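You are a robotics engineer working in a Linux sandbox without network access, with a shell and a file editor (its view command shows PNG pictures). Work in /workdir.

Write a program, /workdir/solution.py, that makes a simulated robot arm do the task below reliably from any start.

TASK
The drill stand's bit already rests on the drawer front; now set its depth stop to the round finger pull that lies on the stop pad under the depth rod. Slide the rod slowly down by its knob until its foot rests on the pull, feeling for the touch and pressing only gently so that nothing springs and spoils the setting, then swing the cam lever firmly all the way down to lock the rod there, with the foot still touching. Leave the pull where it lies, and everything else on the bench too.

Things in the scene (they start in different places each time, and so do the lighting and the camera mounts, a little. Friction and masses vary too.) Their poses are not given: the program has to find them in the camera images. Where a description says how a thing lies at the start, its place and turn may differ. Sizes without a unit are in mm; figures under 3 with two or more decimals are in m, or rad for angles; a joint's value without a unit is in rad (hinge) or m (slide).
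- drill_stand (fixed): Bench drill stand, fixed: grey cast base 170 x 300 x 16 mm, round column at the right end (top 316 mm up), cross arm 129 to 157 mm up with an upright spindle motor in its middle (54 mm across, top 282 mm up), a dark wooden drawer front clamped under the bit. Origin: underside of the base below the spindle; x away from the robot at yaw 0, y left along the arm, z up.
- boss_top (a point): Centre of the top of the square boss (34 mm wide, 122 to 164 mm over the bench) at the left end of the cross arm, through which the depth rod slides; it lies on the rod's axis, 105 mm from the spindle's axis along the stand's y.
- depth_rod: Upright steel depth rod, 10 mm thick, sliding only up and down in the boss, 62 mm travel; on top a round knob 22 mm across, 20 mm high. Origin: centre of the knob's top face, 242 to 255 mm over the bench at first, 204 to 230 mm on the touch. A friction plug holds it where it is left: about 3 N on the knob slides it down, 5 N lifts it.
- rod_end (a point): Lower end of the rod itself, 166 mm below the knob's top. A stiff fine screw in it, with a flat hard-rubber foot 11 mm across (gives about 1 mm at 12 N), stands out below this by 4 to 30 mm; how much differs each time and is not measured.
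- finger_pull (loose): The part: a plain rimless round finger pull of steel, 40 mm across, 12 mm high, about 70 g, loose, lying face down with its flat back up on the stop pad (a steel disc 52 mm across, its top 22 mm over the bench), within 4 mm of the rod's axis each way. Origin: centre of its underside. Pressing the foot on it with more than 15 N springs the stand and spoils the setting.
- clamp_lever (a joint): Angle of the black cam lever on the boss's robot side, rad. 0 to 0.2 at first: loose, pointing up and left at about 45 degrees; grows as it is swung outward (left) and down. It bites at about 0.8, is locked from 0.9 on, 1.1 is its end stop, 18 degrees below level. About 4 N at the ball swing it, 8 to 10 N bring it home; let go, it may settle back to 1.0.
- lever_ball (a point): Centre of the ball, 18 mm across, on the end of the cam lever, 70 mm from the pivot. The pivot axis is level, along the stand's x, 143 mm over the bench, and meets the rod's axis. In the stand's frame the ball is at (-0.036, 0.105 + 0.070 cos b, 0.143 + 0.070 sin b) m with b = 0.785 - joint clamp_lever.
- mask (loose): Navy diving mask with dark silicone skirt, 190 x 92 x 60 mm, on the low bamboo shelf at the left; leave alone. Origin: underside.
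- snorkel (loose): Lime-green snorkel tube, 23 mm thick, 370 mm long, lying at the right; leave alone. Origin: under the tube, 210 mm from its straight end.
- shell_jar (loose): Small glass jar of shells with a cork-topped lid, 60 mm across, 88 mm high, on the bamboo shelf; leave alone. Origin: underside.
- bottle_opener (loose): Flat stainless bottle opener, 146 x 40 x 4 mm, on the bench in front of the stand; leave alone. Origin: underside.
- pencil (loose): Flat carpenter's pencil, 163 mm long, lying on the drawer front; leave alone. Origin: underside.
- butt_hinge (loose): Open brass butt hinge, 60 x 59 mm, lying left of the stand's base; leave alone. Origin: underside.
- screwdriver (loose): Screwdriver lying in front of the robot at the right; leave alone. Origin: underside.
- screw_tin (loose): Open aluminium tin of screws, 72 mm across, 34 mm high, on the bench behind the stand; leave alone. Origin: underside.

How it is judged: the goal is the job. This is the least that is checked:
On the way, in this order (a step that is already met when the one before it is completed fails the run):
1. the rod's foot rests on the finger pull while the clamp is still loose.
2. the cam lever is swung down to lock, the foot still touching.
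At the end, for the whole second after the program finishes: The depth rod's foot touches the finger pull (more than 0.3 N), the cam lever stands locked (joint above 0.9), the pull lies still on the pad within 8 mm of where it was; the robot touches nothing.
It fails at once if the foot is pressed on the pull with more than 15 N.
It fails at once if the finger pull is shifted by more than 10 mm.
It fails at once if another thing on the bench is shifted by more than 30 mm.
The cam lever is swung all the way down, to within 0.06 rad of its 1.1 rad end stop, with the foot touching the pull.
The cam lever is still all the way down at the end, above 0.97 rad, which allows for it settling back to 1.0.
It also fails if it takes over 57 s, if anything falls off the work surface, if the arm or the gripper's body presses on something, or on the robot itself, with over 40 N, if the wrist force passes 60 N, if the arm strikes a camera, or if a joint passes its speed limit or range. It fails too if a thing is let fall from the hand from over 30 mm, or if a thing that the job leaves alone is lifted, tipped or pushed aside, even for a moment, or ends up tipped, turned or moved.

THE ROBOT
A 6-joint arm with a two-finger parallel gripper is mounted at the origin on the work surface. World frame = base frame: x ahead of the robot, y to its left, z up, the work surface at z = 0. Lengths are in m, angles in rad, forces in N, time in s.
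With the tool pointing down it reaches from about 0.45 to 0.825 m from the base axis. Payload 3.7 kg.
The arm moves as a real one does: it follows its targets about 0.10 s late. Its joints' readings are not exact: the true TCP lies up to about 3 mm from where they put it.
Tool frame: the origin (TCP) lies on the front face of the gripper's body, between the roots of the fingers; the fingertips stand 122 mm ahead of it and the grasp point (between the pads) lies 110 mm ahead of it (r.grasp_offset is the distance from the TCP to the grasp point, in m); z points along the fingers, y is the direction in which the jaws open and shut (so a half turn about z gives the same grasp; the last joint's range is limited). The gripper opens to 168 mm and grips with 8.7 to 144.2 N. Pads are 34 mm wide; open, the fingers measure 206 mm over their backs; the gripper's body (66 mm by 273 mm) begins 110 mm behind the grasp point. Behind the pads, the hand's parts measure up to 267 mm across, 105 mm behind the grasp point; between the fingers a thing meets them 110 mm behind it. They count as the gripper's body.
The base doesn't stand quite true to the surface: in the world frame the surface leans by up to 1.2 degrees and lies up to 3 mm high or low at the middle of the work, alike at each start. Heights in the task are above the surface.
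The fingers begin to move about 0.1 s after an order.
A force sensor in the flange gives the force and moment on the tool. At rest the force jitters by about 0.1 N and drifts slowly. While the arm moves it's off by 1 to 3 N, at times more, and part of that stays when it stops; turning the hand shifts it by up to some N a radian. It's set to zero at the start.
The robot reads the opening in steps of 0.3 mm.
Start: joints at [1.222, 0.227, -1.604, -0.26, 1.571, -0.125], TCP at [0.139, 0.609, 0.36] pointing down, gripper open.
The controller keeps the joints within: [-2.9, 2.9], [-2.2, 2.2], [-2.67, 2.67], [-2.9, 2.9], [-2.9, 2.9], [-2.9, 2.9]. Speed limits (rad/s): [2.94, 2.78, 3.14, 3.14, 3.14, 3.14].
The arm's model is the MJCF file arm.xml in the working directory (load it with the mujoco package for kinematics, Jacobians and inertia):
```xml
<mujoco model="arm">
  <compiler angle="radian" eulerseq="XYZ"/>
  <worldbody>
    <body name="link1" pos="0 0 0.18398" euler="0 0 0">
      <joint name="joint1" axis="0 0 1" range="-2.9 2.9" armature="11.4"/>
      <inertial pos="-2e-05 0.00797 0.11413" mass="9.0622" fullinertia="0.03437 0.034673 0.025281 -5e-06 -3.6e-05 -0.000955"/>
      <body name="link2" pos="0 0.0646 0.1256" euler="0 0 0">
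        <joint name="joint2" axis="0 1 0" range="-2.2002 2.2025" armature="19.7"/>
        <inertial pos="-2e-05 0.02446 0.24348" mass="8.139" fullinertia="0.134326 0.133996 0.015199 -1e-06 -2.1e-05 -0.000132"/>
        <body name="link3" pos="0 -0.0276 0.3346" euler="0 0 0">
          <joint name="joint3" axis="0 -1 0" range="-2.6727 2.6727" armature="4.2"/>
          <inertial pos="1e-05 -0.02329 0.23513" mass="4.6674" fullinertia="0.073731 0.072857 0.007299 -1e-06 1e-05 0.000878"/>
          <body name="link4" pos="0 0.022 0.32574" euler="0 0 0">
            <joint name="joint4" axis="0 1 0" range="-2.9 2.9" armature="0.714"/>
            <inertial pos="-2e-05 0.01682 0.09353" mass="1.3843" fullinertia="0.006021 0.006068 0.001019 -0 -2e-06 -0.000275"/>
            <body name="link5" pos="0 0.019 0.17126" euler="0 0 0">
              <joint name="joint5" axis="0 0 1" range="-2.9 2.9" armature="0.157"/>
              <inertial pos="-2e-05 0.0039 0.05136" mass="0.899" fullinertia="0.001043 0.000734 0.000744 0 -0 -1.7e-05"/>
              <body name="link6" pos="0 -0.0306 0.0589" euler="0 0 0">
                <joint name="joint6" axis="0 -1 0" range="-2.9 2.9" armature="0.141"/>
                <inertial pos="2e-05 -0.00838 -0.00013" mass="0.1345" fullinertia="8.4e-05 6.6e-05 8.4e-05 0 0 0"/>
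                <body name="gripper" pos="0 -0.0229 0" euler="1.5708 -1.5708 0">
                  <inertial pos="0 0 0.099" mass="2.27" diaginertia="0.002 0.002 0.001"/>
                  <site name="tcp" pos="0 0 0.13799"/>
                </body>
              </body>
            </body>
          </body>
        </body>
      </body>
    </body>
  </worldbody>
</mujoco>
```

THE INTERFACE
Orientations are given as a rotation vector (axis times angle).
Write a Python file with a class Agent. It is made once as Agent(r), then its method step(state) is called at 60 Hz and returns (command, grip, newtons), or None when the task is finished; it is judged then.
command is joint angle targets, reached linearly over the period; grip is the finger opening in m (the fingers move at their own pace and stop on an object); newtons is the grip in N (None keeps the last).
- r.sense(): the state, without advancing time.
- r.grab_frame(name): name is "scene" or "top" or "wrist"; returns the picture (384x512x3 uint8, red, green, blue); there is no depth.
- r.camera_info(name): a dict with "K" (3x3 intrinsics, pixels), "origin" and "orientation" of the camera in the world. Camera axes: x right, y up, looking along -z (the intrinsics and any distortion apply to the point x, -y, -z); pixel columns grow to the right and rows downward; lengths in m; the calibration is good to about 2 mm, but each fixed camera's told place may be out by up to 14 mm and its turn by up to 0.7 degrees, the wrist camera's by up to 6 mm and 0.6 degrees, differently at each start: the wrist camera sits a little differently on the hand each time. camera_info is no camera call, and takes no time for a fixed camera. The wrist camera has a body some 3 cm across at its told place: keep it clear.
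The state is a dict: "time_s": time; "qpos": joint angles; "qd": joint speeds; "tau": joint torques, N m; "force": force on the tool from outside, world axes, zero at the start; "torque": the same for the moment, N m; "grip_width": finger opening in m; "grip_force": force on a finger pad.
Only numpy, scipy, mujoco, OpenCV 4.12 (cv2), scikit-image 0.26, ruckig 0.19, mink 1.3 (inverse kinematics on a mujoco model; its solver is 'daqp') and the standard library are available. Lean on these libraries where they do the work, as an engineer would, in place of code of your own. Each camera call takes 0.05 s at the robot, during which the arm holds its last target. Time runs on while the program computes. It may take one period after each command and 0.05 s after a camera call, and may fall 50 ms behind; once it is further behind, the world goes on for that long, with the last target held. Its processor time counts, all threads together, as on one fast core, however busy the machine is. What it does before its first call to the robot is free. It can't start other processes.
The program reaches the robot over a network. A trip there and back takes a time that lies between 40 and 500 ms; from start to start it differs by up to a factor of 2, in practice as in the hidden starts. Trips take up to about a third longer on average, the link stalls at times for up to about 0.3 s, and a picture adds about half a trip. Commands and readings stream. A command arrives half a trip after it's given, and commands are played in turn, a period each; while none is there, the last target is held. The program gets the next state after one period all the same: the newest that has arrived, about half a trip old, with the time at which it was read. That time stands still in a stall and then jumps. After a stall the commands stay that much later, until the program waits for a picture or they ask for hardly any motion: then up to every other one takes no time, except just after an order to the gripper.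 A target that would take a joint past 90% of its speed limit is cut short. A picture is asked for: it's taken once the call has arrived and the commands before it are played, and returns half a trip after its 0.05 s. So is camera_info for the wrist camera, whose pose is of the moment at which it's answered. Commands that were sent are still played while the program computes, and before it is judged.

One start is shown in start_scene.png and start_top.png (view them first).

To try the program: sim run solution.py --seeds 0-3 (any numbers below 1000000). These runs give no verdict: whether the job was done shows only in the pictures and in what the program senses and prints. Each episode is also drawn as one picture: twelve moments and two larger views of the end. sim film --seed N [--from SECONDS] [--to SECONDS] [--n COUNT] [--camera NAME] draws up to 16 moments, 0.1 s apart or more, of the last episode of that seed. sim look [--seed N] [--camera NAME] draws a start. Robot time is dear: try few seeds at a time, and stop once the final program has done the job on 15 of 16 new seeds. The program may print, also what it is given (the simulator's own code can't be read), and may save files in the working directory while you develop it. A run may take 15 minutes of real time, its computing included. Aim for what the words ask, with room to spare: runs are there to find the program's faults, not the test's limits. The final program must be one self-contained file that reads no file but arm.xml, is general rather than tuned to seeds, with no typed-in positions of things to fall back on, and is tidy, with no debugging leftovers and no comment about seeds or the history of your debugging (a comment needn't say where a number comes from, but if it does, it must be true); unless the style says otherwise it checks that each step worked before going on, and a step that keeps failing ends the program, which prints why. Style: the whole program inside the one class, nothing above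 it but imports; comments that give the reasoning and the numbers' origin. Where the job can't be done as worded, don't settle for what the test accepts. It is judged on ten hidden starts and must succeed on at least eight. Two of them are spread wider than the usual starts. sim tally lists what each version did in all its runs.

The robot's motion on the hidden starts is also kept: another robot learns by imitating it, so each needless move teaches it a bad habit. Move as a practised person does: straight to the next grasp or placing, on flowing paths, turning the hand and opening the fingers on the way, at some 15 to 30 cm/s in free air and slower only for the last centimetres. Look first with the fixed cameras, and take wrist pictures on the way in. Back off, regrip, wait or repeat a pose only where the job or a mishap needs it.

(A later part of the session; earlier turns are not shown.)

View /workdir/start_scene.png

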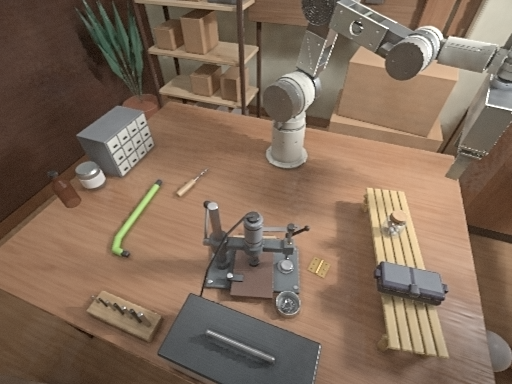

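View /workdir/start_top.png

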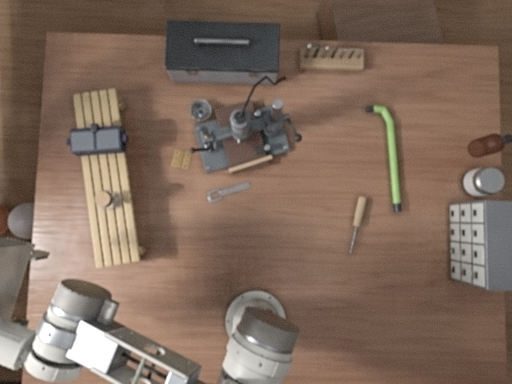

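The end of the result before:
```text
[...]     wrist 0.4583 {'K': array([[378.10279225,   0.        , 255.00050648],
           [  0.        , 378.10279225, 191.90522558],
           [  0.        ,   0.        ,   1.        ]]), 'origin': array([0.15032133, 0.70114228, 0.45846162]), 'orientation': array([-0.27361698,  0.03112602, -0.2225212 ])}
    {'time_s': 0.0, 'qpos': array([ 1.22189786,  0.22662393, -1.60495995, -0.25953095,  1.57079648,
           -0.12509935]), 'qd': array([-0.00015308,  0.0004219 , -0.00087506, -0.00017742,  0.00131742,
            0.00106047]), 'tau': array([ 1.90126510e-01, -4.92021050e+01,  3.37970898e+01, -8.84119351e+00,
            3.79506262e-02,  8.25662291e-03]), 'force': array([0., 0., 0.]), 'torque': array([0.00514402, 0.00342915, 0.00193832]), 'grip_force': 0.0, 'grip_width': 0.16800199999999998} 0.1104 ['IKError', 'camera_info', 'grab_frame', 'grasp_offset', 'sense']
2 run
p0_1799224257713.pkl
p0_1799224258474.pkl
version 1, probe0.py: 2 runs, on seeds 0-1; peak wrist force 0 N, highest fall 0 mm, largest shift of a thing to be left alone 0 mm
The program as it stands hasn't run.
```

```bash
cd /workdir; cat > kin.py <<'E'
import numpy as np, mujoco
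from scipy.spatial.transform import Rotation as Rot
m=mujoco.MjModel.from_xml_path('arm.xml'); d=mujoco.MjData(m)
def fk(q):
    d.qpos[:]=q; mujoco.mj_kinematics(m,d); return d.site_xpos[0].copy(), d.site_xmat[0].reshape(3,3).copy()
E
python -c "
from kin import *
import pickle,glob
np.set_printoptions(precision=4,suppress=True)
D=pickle.load(open(sorted(glob.glob('data/p0*'))[0],'rb'))
p,R=fk(D['st']['qpos']);print(p,R)
w=D['wrist_info'];Rc=Rot.from_rotvec(w['orientation']).as_matrix()
print(R.T@(w['origin']-p),R.T@Rc)
"
for s in 3 4 5 6 7 8; do sim look --seed $s --camera top; done
python -c "
import cv2,numpy as np
I=[cv2.imread(f'pics/look_{i}.png') for i in range(5,11)]
cv2.imwrite('/tmp/c.png',np.vstack([np.hstack(I[:3]),np.hstack(I[3:])]))"
```

View /tmp/c.png

```text
[0.1386 0.6091 0.3599] [[ 0.2219  0.9751 -0.0004]
 [ 0.9751 -0.2219 -0.0012]
 [-0.0012 -0.0002 -1.    ]]
[ 0.0922 -0.009  -0.0987] [[-0.0002  0.9628  0.2702]
 [ 1.      0.0001  0.0002]
 [ 0.0002  0.2702 -0.9628]]
picture: /workdir/pics/look_5.png
picture: /workdir/pics/look_6.png
picture: /workdir/pics/look_7.png
picture: /workdir/pics/look_8.png
picture: /workdir/pics/look_9.png
picture: /workdir/pics/look_10.png
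```

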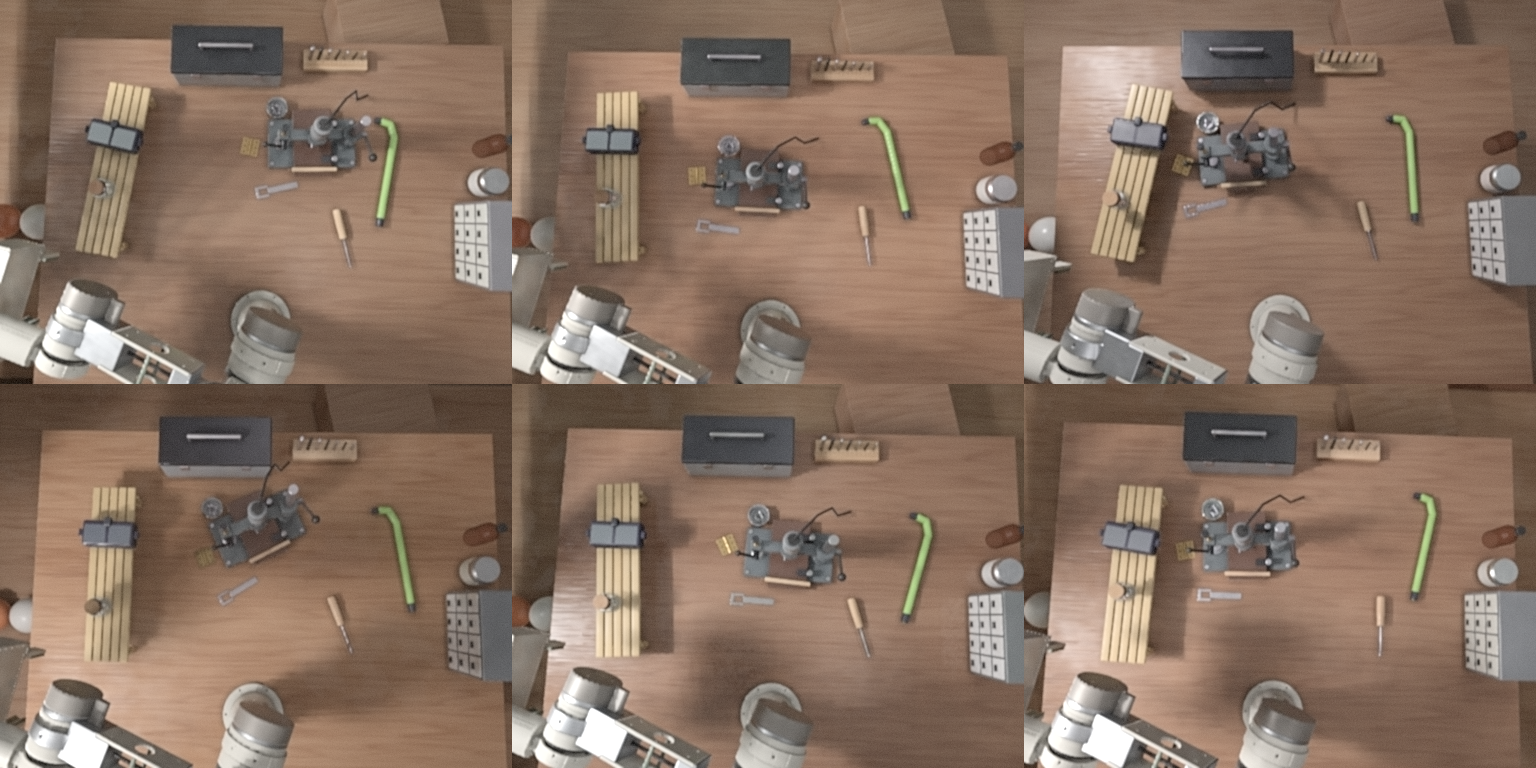

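```bash
cd /workdir; cat > t1.py <<'E'
from kin import *
import pickle,glob,cv2
def proj(P,c):
    R=Rot.from_rotvec(c['orientation']).as_matrix()
    v=(P-c['origin'])@R*[1,-1,-1]
    return (v[...,:2]/v[...,2:])*c['K'][0,0]+c['K'][:2,2]
rows=[]
for f in sorted(glob.glob('data/p0*')):
    D=pickle.load(open(f,'rb'))
    X,Y=np.meshgrid(np.arange(.85,.35,-.001),np.arange(.3,-.3,-.001),indexing='ij')
    row=[]
    for c in ['top','scene']:
        uv=proj(np.dstack([X,Y,X*0+.016]),D[c+'_info']).astype('f4')
        o=cv2.remap(D[c],uv[...,0],uv[...,1],cv2.INTER_CUBIC)
        row.append(o[...,::-1])
        if c=='top':
            g=o.astype('f4');w=(g[...,0]-g[...,2])/(g[...,0]+g[...,2]+10)
            row.append(np.dstack([np.clip((w+.1)*600,0,255).astype('u1')]*3))
    rows.append(np.hstack(row))
cv2.imwrite('/tmp/c.png',np.vstack(rows))
E
python t1.py
```

View /tmp/c.png

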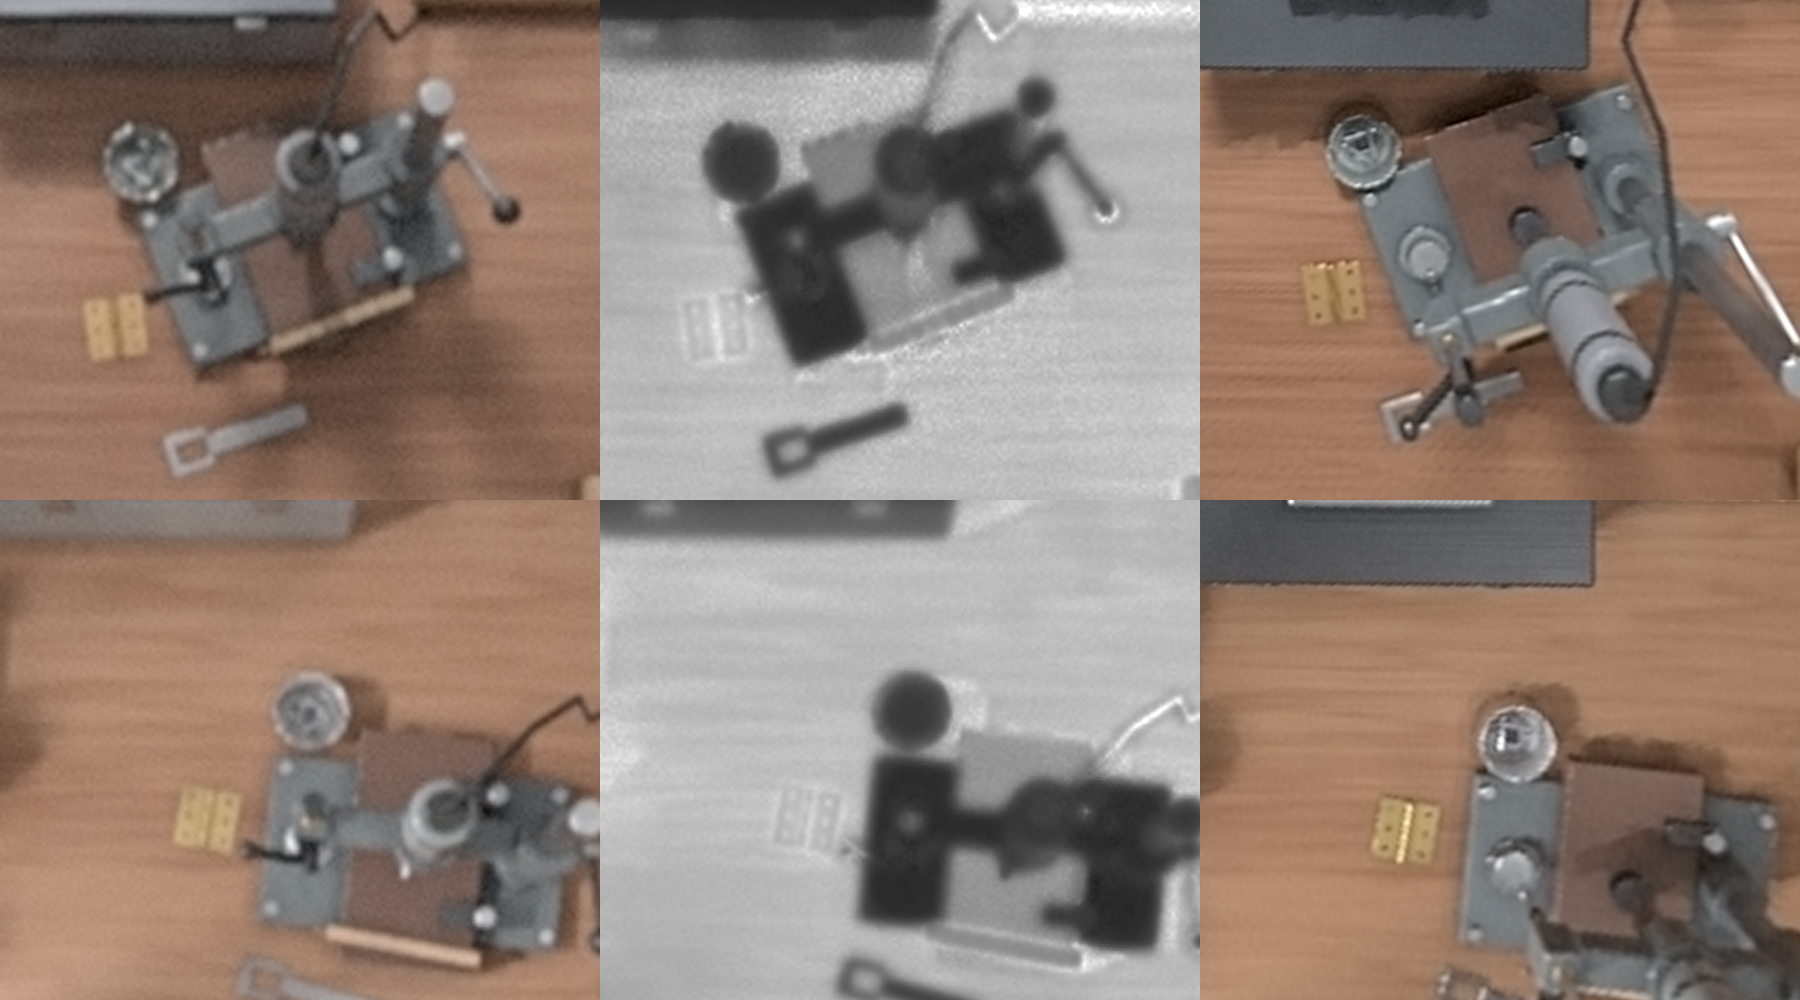

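```bash
cd /workdir; cat > probe1.py <<'E'
import numpy as np, pickle, time, cv2, mujoco, mink, ruckig
from scipy.spatial.transform import Rotation as Rot
class Agent:
    def __init__(s,r):
        s.r=r
        s.m=mujoco.MjModel.from_xml_path('arm.xml'); s.cfg=mink.Configuration(s.m)
        s.task=mink.FrameTask('tcp','site',1.,1.)
        s.T=[]
        g=np.arange(-.2,.2001,.005); X,Y=np.meshgrid(g,g,indexing='ij')
        for a in np.radians(np.arange(-60,61,3)):
            x=np.cos(a)*X+np.sin(a)*Y; y=-np.sin(a)*X+np.cos(a)*Y
            t=np.zeros_like(x)
            t[(abs(x)<.085)&(abs(y)<.15)&((y>.06)|(y<-.07))]=1
            t[(abs(x)<.02)&(abs(y)<.1)]=.7
            s.T.append((a,cv2.GaussianBlur(t.astype('f4'),(0,0),1)))
        s.gen=s.run(); s.log=[]
    def proj(s,P,c):
        R=Rot.from_rotvec(c['orientation']).as_matrix()
        v=(P-c['origin'])@R*[1,-1,-1]
        return (v[...,:2]/v[...,2:])*c['K'][0,0]+c['K'][:2,2]
    def coarse(s,im,c):
        gx=np.arange(.2,1.0,.005);gy=np.arange(-.55,.55,.005)
        X,Y=np.meshgrid(gx,gy,indexing='ij')
        uv=s.proj(np.dstack([X,Y,X*0+.016]),c).astype('f4')
        g=cv2.GaussianBlur(im,(0,0),1).astype('f4');w=(g[...,0]-g[...,2])/(g[...,0]+g[...,2]+10)
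        o=cv2.remap(w,uv[...,0],uv[...,1],cv2.INTER_LINEAR,borderMode=cv2.BORDER_REPLICATE)
        o=np.clip(1-o/np.median(o),0,1).astype('f4')
        best=[]
        for a,t in s.T:
            _,v,_,l=cv2.minMaxLoc(cv2.matchTemplate(o,t,cv2.TM_CCOEFF_NORMED))
            best.append((v,gx[l[1]]+.2,gy[l[0]]+.2,a))
        return max(best)
    def ik(s,p):
        c,n=np.cos(p[3]),np.sin(p[3])
        R=np.array([[c,n,0],[n,-c,0],[0,0,-1.]])
        s.task.set_target(mink.SE3.from_rotation_and_translation(mink.SO3.from_matrix(R),p[:3]+[0,0,.122]))
        for i in range(2):
            s.cfg.integrate_inplace(mink.solve_ik(s.cfg,[s.task],1.,'daqp',damping=1e-9,limits=[]),1.)
        return s.cfg.q.copy()
    def move(s,goal,v=.25):
        o=ruckig.Ruckig(4,1/60);i=ruckig.InputParameter(4);u=ruckig.OutputParameter(4)
        i.current_position=s.p;i.target_position=goal;i.max_velocity=[v]*3+[1];i.max_acceleration=[.6]*3+[2];i.max_jerk=[3]*3+[10]
        while True:
            res=o.update(i,u);u.pass_to_input(i);s.p=np.array(u.new_position);s.q=s.ik(s.p);yield
            if res!=ruckig.Result.Working:break
    def wait(s,t):
        for i in range(int(t*60)):yield
    def pic(s,cs=('wrist',)):
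        for c in cs:
            im=s.r.grab_frame(c);st=s.r.sense();s.D['pics'].append((c,im,s.r.camera_info(c),st))
    def run(s):
        s.D={'pics':[]};s.q=s.st['qpos'].copy();s.cfg.update(s.q);s.w=.168
        T=s.cfg.get_transform_frame_to_world('tcp','site');R=T.rotation().as_matrix()
        s.p=np.r_[T.translation()-[0,0,.122],np.arctan2(R[1,0],R[0,0])]
        s.pic(['top','scene','wrist'])
        t=time.process_time();v,x,y,a=s.coarse(*s.D['pics'][0][1:3]);print(v,x,y,a,time.process_time()-t)
        s.D['coarse']=(x,y,a)
        def W(u,v,z,b=0):return np.array([x+np.cos(a)*u-np.sin(a)*v,y+np.sin(a)*u+np.cos(a)*v,z,a+np.pi/2+b])
        yield from s.move(W(0,.20,.33));yield from s.wait(.4);s.pic()
        s.w=0
        yield from s.move(W(0,.105,.33));yield from s.wait(1.2);s.pic(['wrist','scene'])
        yield from s.move(W(0,.105,.29));yield from s.wait(.4);s.pic()
        yield from s.move(W(-.036,.16,.27));yield from s.wait(.4);s.pic()
        yield from s.move(W(-.036,.25,.20));yield from s.wait(.4);s.pic(['wrist','scene'])
        s.D['log']=s.log
        pickle.dump(s.D,open(f'data/p1_{x:.3f}_{y:.3f}.pkl','wb'))
    def step(s,st):
        s.st=st
        try: next(s.gen)
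        except StopIteration: return None
        s.log.append((st,s.p.copy(),s.q.copy()))
        return s.q,s.w,20
E
sim run probe1.py --seeds 0-1; ls data
cat > show.py <<'E'
import sys,pickle,cv2,numpy as np
D=pickle.load(open(sys.argv[1],'rb'))
I=[p[1][...,::-1] for p in D['pics']]
while len(I)%4:I.append(I[0]*0)
cv2.imwrite('/tmp/c.png',np.vstack([np.hstack(I[i:i+4]) for i in range(0,len(I),4)]))
E
python show.py $(ls data/p1*|head -1)
```

View /tmp/c.png

```text
seed 0: ran (11.93 s)
  peaks (forces smoothed over 0.04 s; joint_speed as a share of its limit): {'wrist_N': 3.35, 'joint_speed': 0.22}
  printed:
    0.7674722075462341 0.5050000000000001 -0.11499999999999982 -0.15707963267948966 0.031454941999999986
seed 1: ran (11.8 s)
  peaks (forces smoothed over 0.04 s; joint_speed as a share of its limit): {'wrist_N': 2.44, 'joint_speed': 0.3}
  printed:
    0.6906524896621704 0.6200000000000002 2.7755575615628914e-16 0.3141592653589793 0.021703937999999923
seed 0 drawn, picture: /workdir/pics/film_4_0.png
seed 1 drawn, picture: /workdir/pics/film_4_1.png
2 run
p0_1799224257713.pkl
p0_1799224258474.pkl
p1_0.505_-0.115.pkl
p1_0.620_0.000.pkl
```

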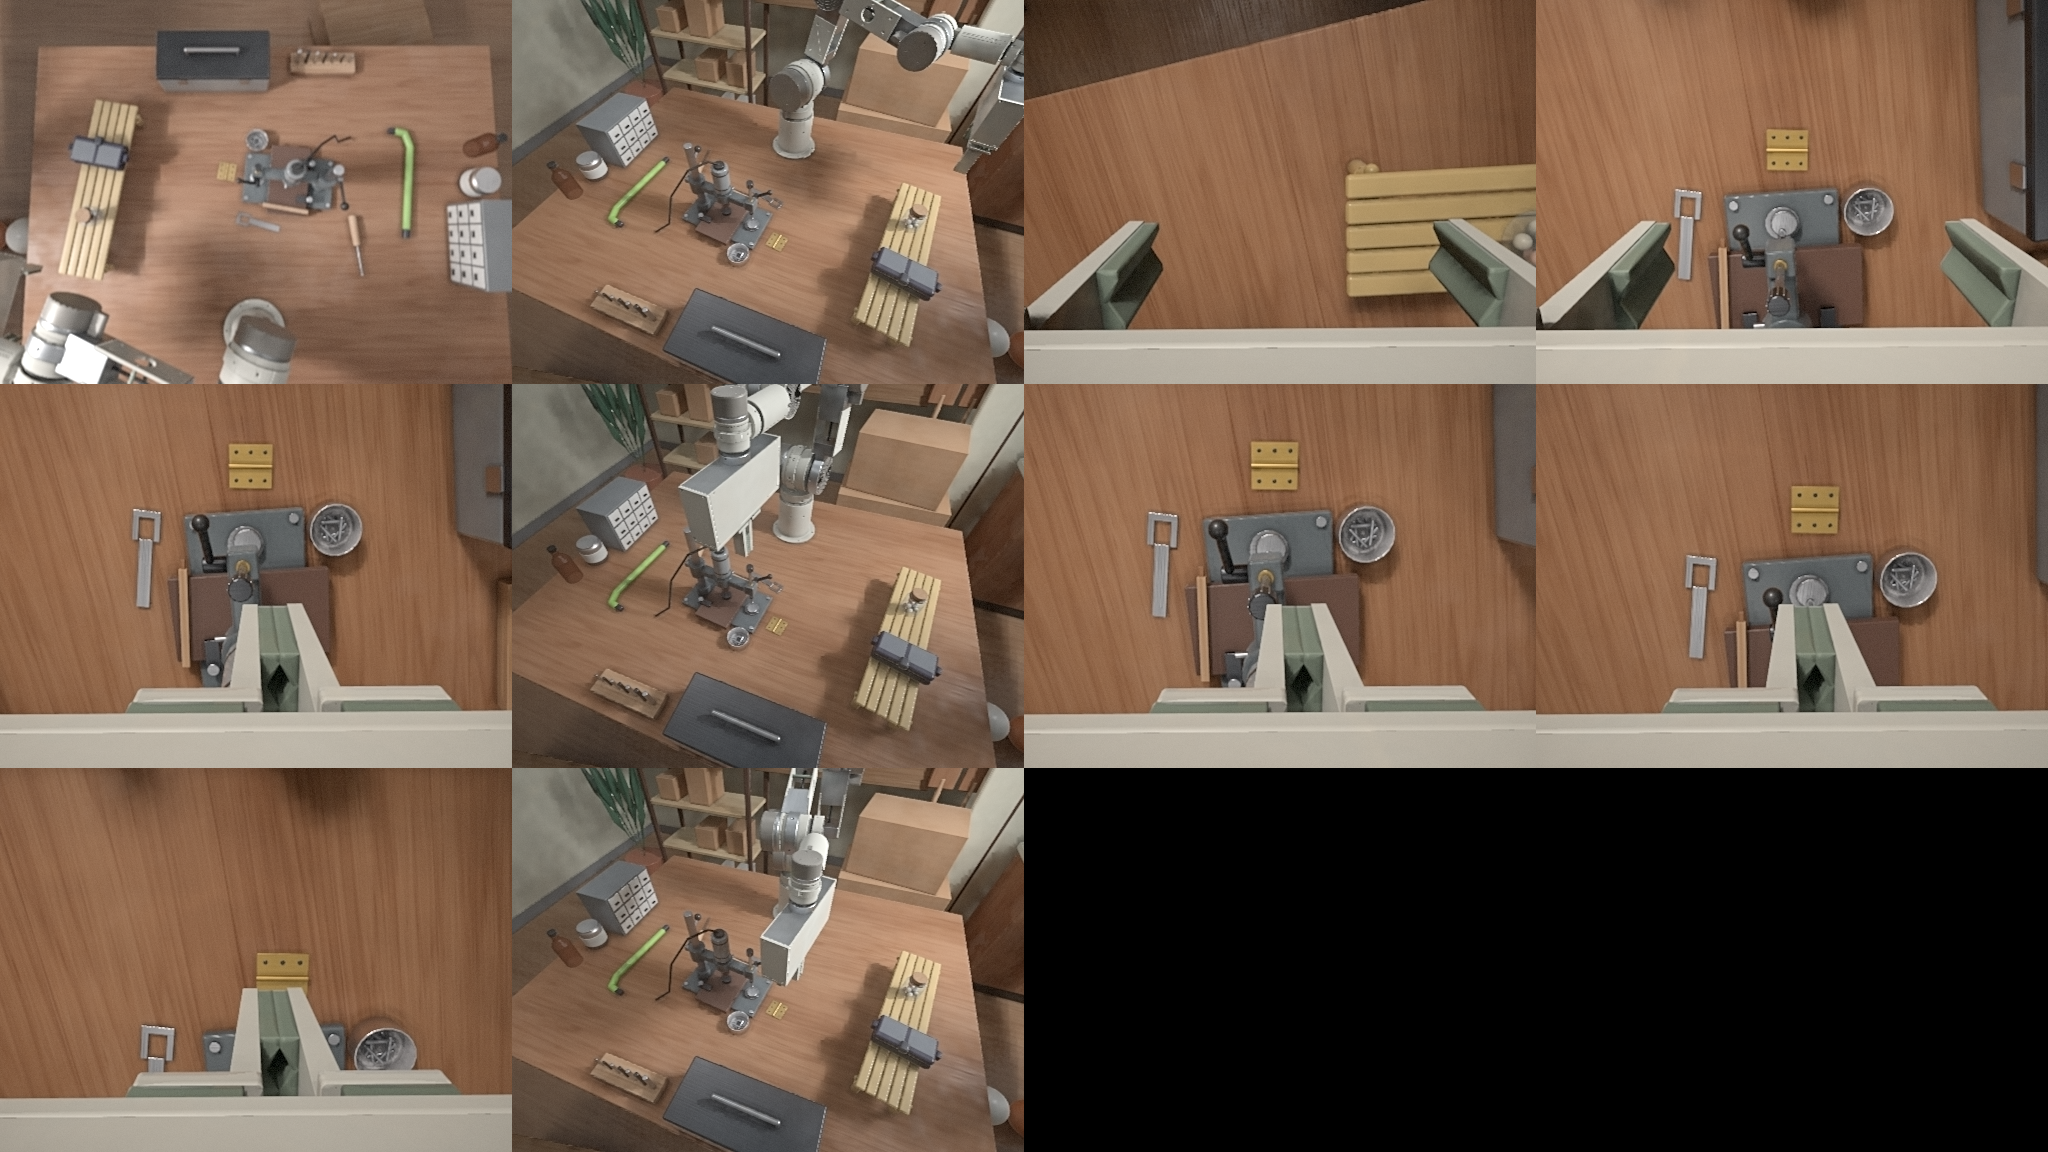

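```bash
cd /workdir; cat > t2.py <<'E'
import pickle,glob,cv2,numpy as np
rows=[]
for f in sorted(glob.glob('data/p1*')):
    D=pickle.load(open(f,'rb'))
    a=D['pics'][4][1][90:320,160:340,::-1];b=D['pics'][6][1][90:320,160:340,::-1];c=D['pics'][3][1][120:350,160:340,::-1]
    rows.append(cv2.resize(np.hstack([c,a,b]),None,fx=3.6,fy=3.6,interpolation=cv2.INTER_CUBIC))
cv2.imwrite('/tmp/c.png',np.vstack(rows))
E
python t2.py
```

View /tmp/c.png

View /workdir/pics/film_4_1.png

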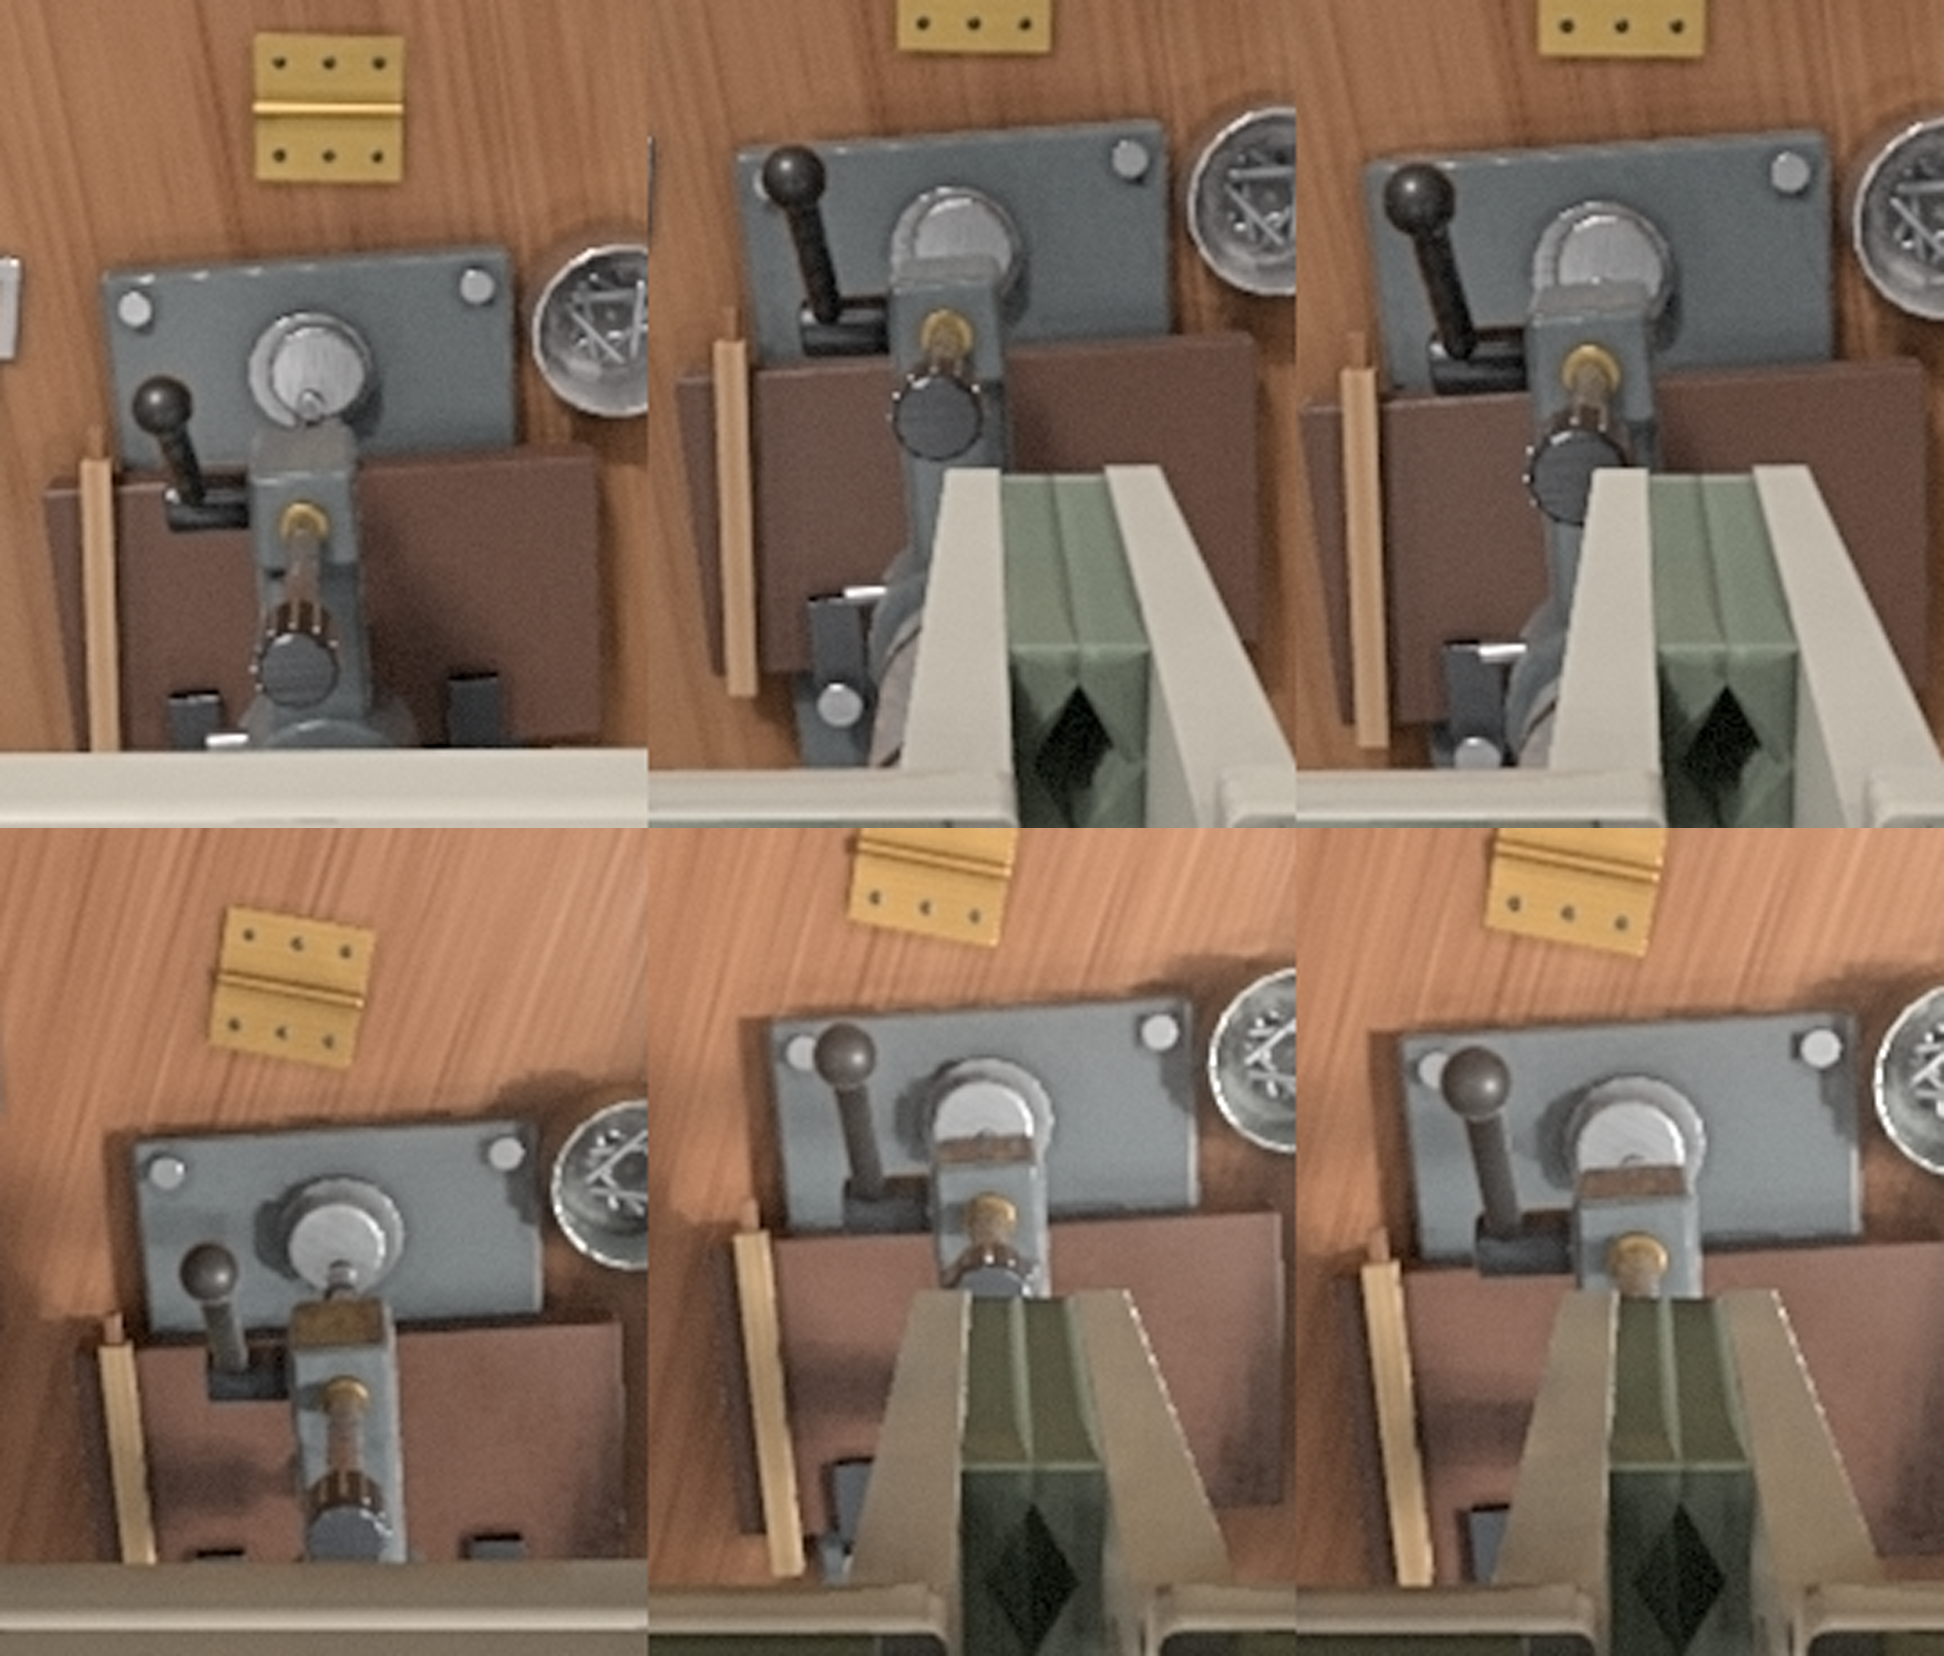

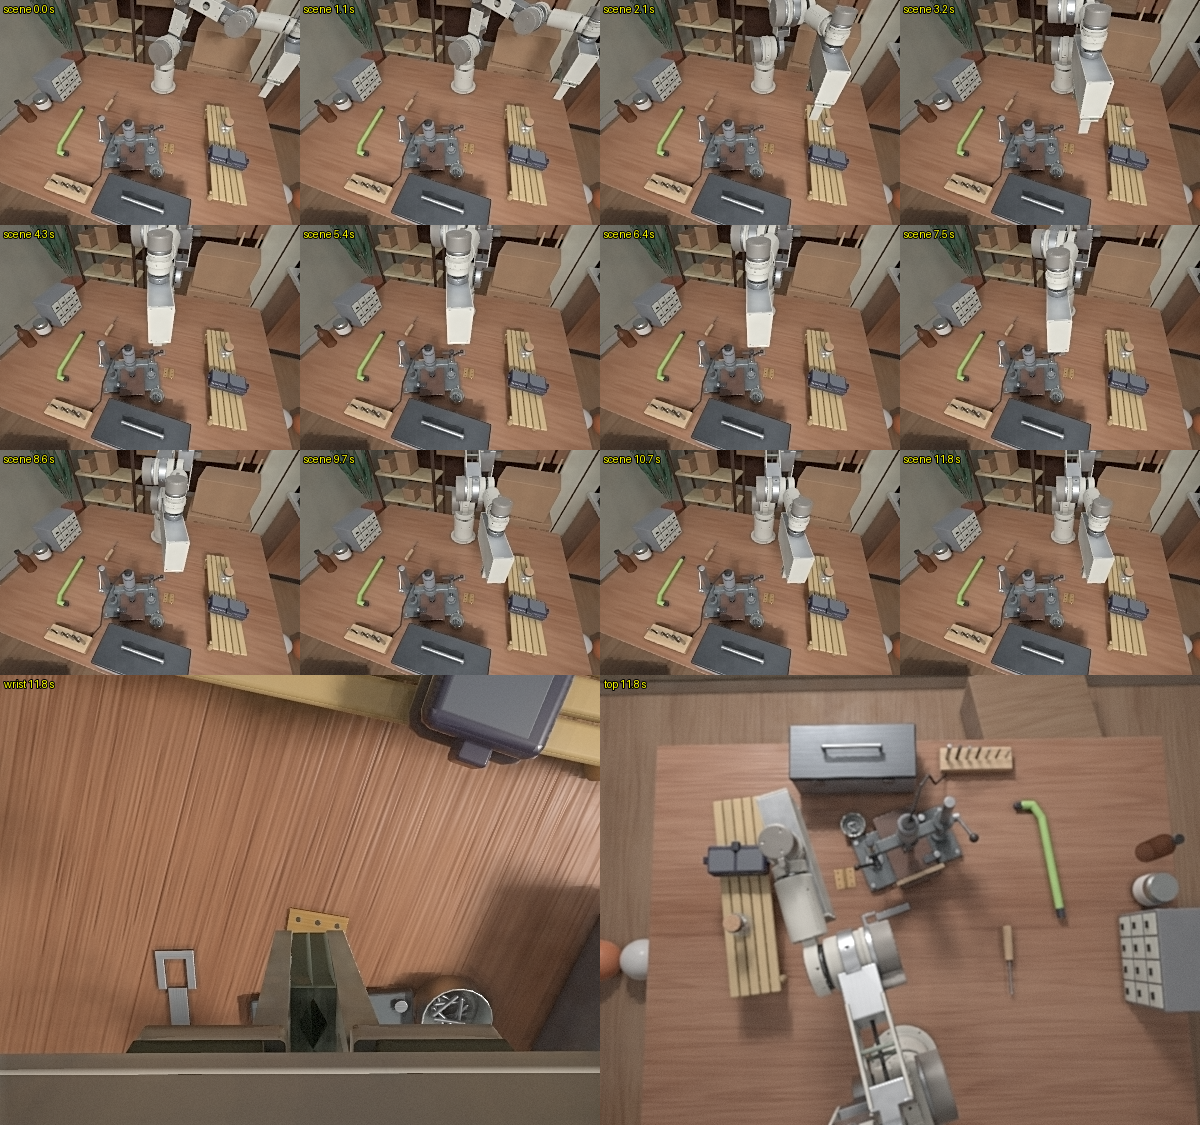

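```bash
cd /workdir; cat > plot.py <<'E'
import cv2,numpy as np
def plot(panels,out='/tmp/c.png',W=1500,H=230):
    ims=[]
    for name,t,ys in panels:
        ys=np.array(ys,float).reshape(len(t),-1);im=np.full((H,W,3),255,'u1');t=np.array(t)
        lo,hi=np.nanmin(ys),np.nanmax(ys)+1e-9
        X=lambda v:60+(v-t.min())/(np.ptp(t))*(W-70);Y=lambda v:H-20-(v-lo)/(hi-lo)*(H-35)
        for v in np.linspace(lo,hi,6):
            cv2.line(im,(60,int(Y(v))),(W,int(Y(v))),(225,)*3);cv2.putText(im,f'{v:.2f}',(0,int(Y(v))+4),0,.4,(0,0,0))
        for v in np.linspace(t.min(),t.max(),16):
            cv2.line(im,(int(X(v)),0),(int(X(v)),H-20),(225,)*3);cv2.putText(im,f'{v:.1f}',(int(X(v))-12,H-5),0,.4,(0,0,0))
        for k in range(ys.shape[1]):
            cv2.polylines(im,[np.c_[X(t),Y(ys[:,k])].astype('i4')],False,[(0,0,255),(0,160,0),(255,0,0),(0,0,0),(200,0,200)][k%5],1,cv2.LINE_AA)
        cv2.putText(im,name,(70,12),0,.5,(0,0,0));ims.append(im)
    cv2.imwrite(out,np.vstack(ims))
E
cat > t3.py <<'E'
from kin import *;from plot import *
import pickle,glob
P=[]
for f in sorted(glob.glob('data/p1*')):
    L=pickle.load(open(f,'rb'))['log']
    t=[l[0]['time_s'] for l in L]
    p=np.array([fk(l[0]['qpos'])[0]-[0,0,.122] for l in L])
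    P+=[('F',t,[l[0]['force'] for l in L]),('err mm',t,(np.array([l[1][:3] for l in L])-p)*1e3),('w',t,[l[0]['grip_width'] for l in L])]
    print(np.round(np.sort(np.diff(t))[-12:],3),(np.diff(t)==0).sum())
    print(((np.array([l[1][:3] for l in L])-p)*1e3)[-1])
plot(P)
E
python t3.py
```

View /tmp/c.png

```text
[0.025 0.025 0.025 0.025 0.025 0.025 0.067 0.175 0.175 0.183 0.3   0.408] 3
[ 0.06378615  0.24251454 -0.27524295]
[0.025 0.025 0.025 0.025 0.025 0.025 0.058 0.217 0.217 0.225 0.367 0.475] 2
[-0.0736062   0.19719035 -0.39747889]
```

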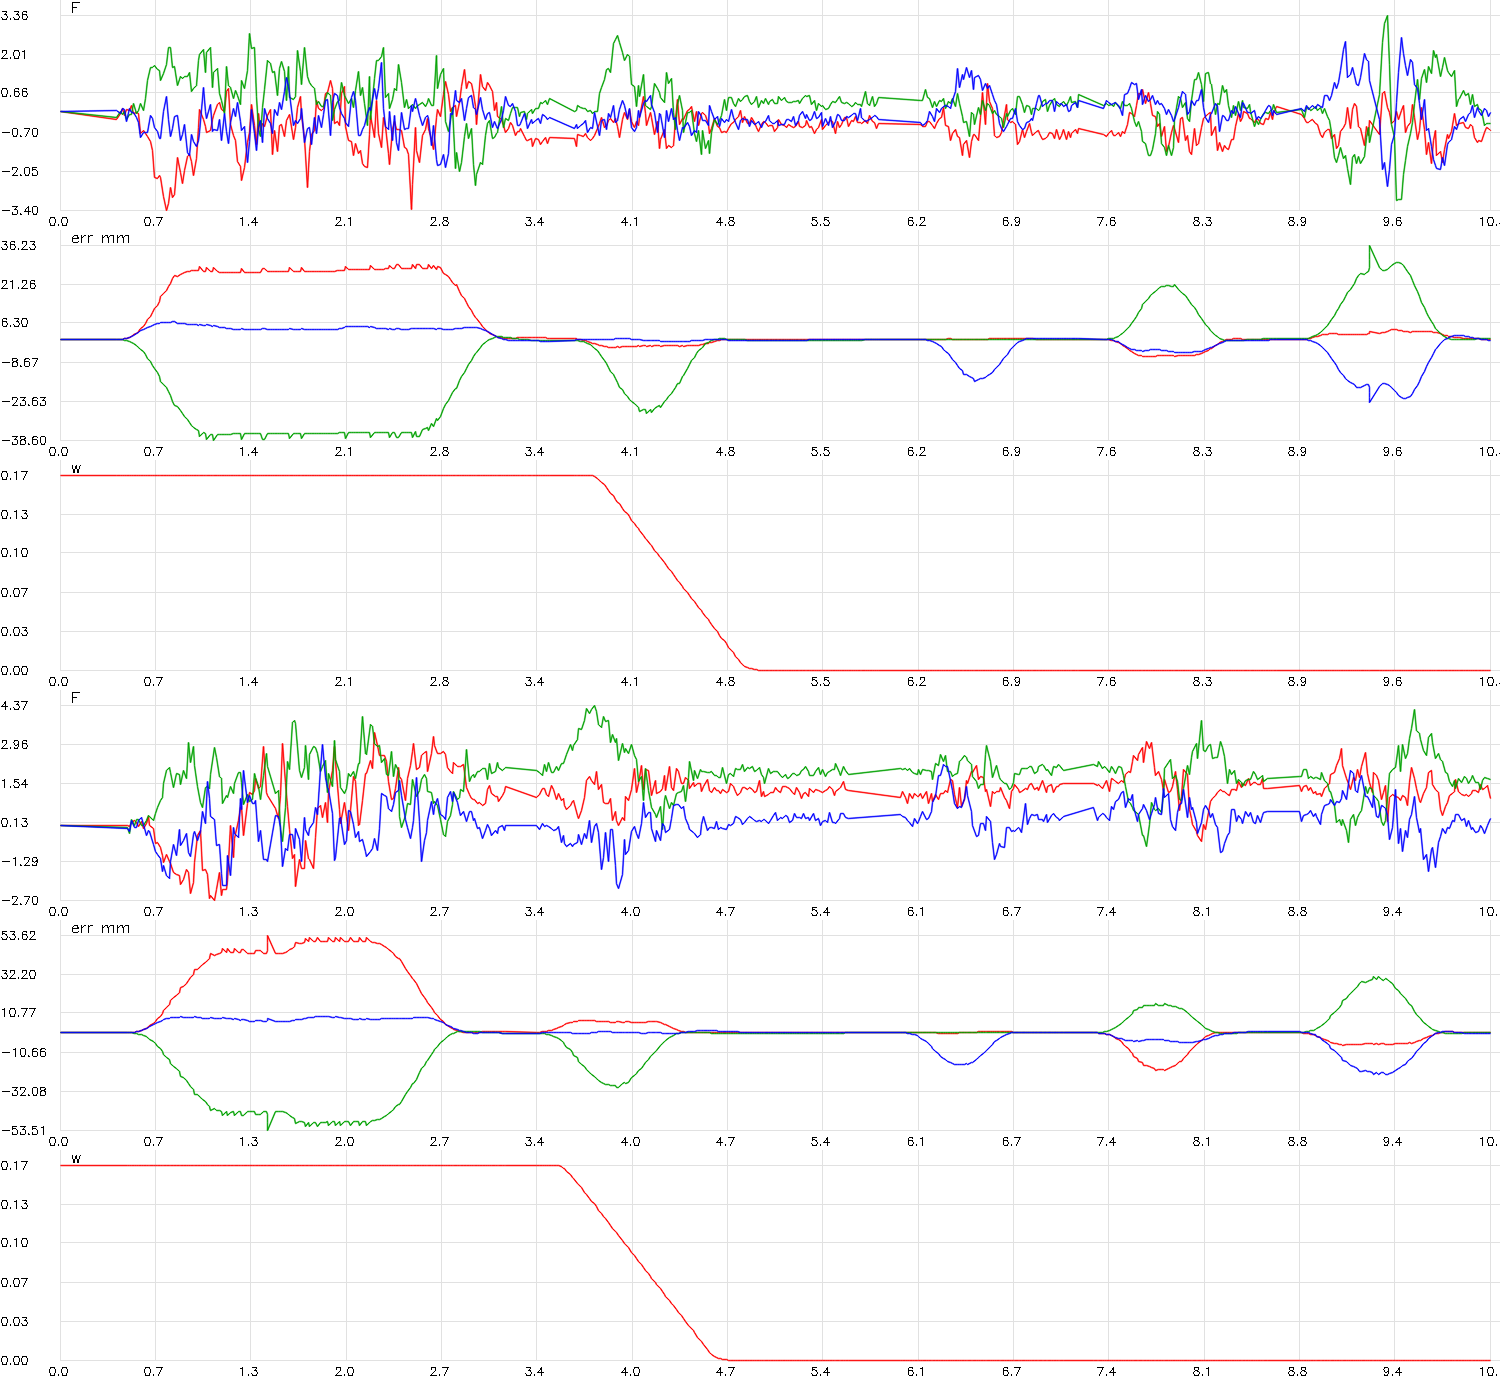

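```bash
cd /workdir; cat > t4.py <<'E'
import pickle,glob,cv2,numpy as np
rows=[]
for f in sorted(glob.glob('data/p1*')):
    D=pickle.load(open(f,'rb'))
    im=D['pics'][4][1]
    a=im[110:320,170:340];g=cv2.GaussianBlur(a.astype('f4'),(0,0),.8);R,G,B=cv2.split(g);S=R+G+B+30
    u=lambda v,lo,hi:np.dstack([np.clip((v-lo)/(hi-lo)*255,0,255).astype('u1')]*3)
    rows.append(cv2.resize(np.hstack([a[...,::-1],u((R-B)/S,-.05,.25),u((G-B)/S,0,.2),u((2*G-R-B)/S,-.05,.1)]),None,fx=3,fy=3,interpolation=cv2.INTER_CUBIC))
cv2.imwrite('/tmp/c.png',np.vstack(rows))
E
python t4.py
```

View /tmp/c.png

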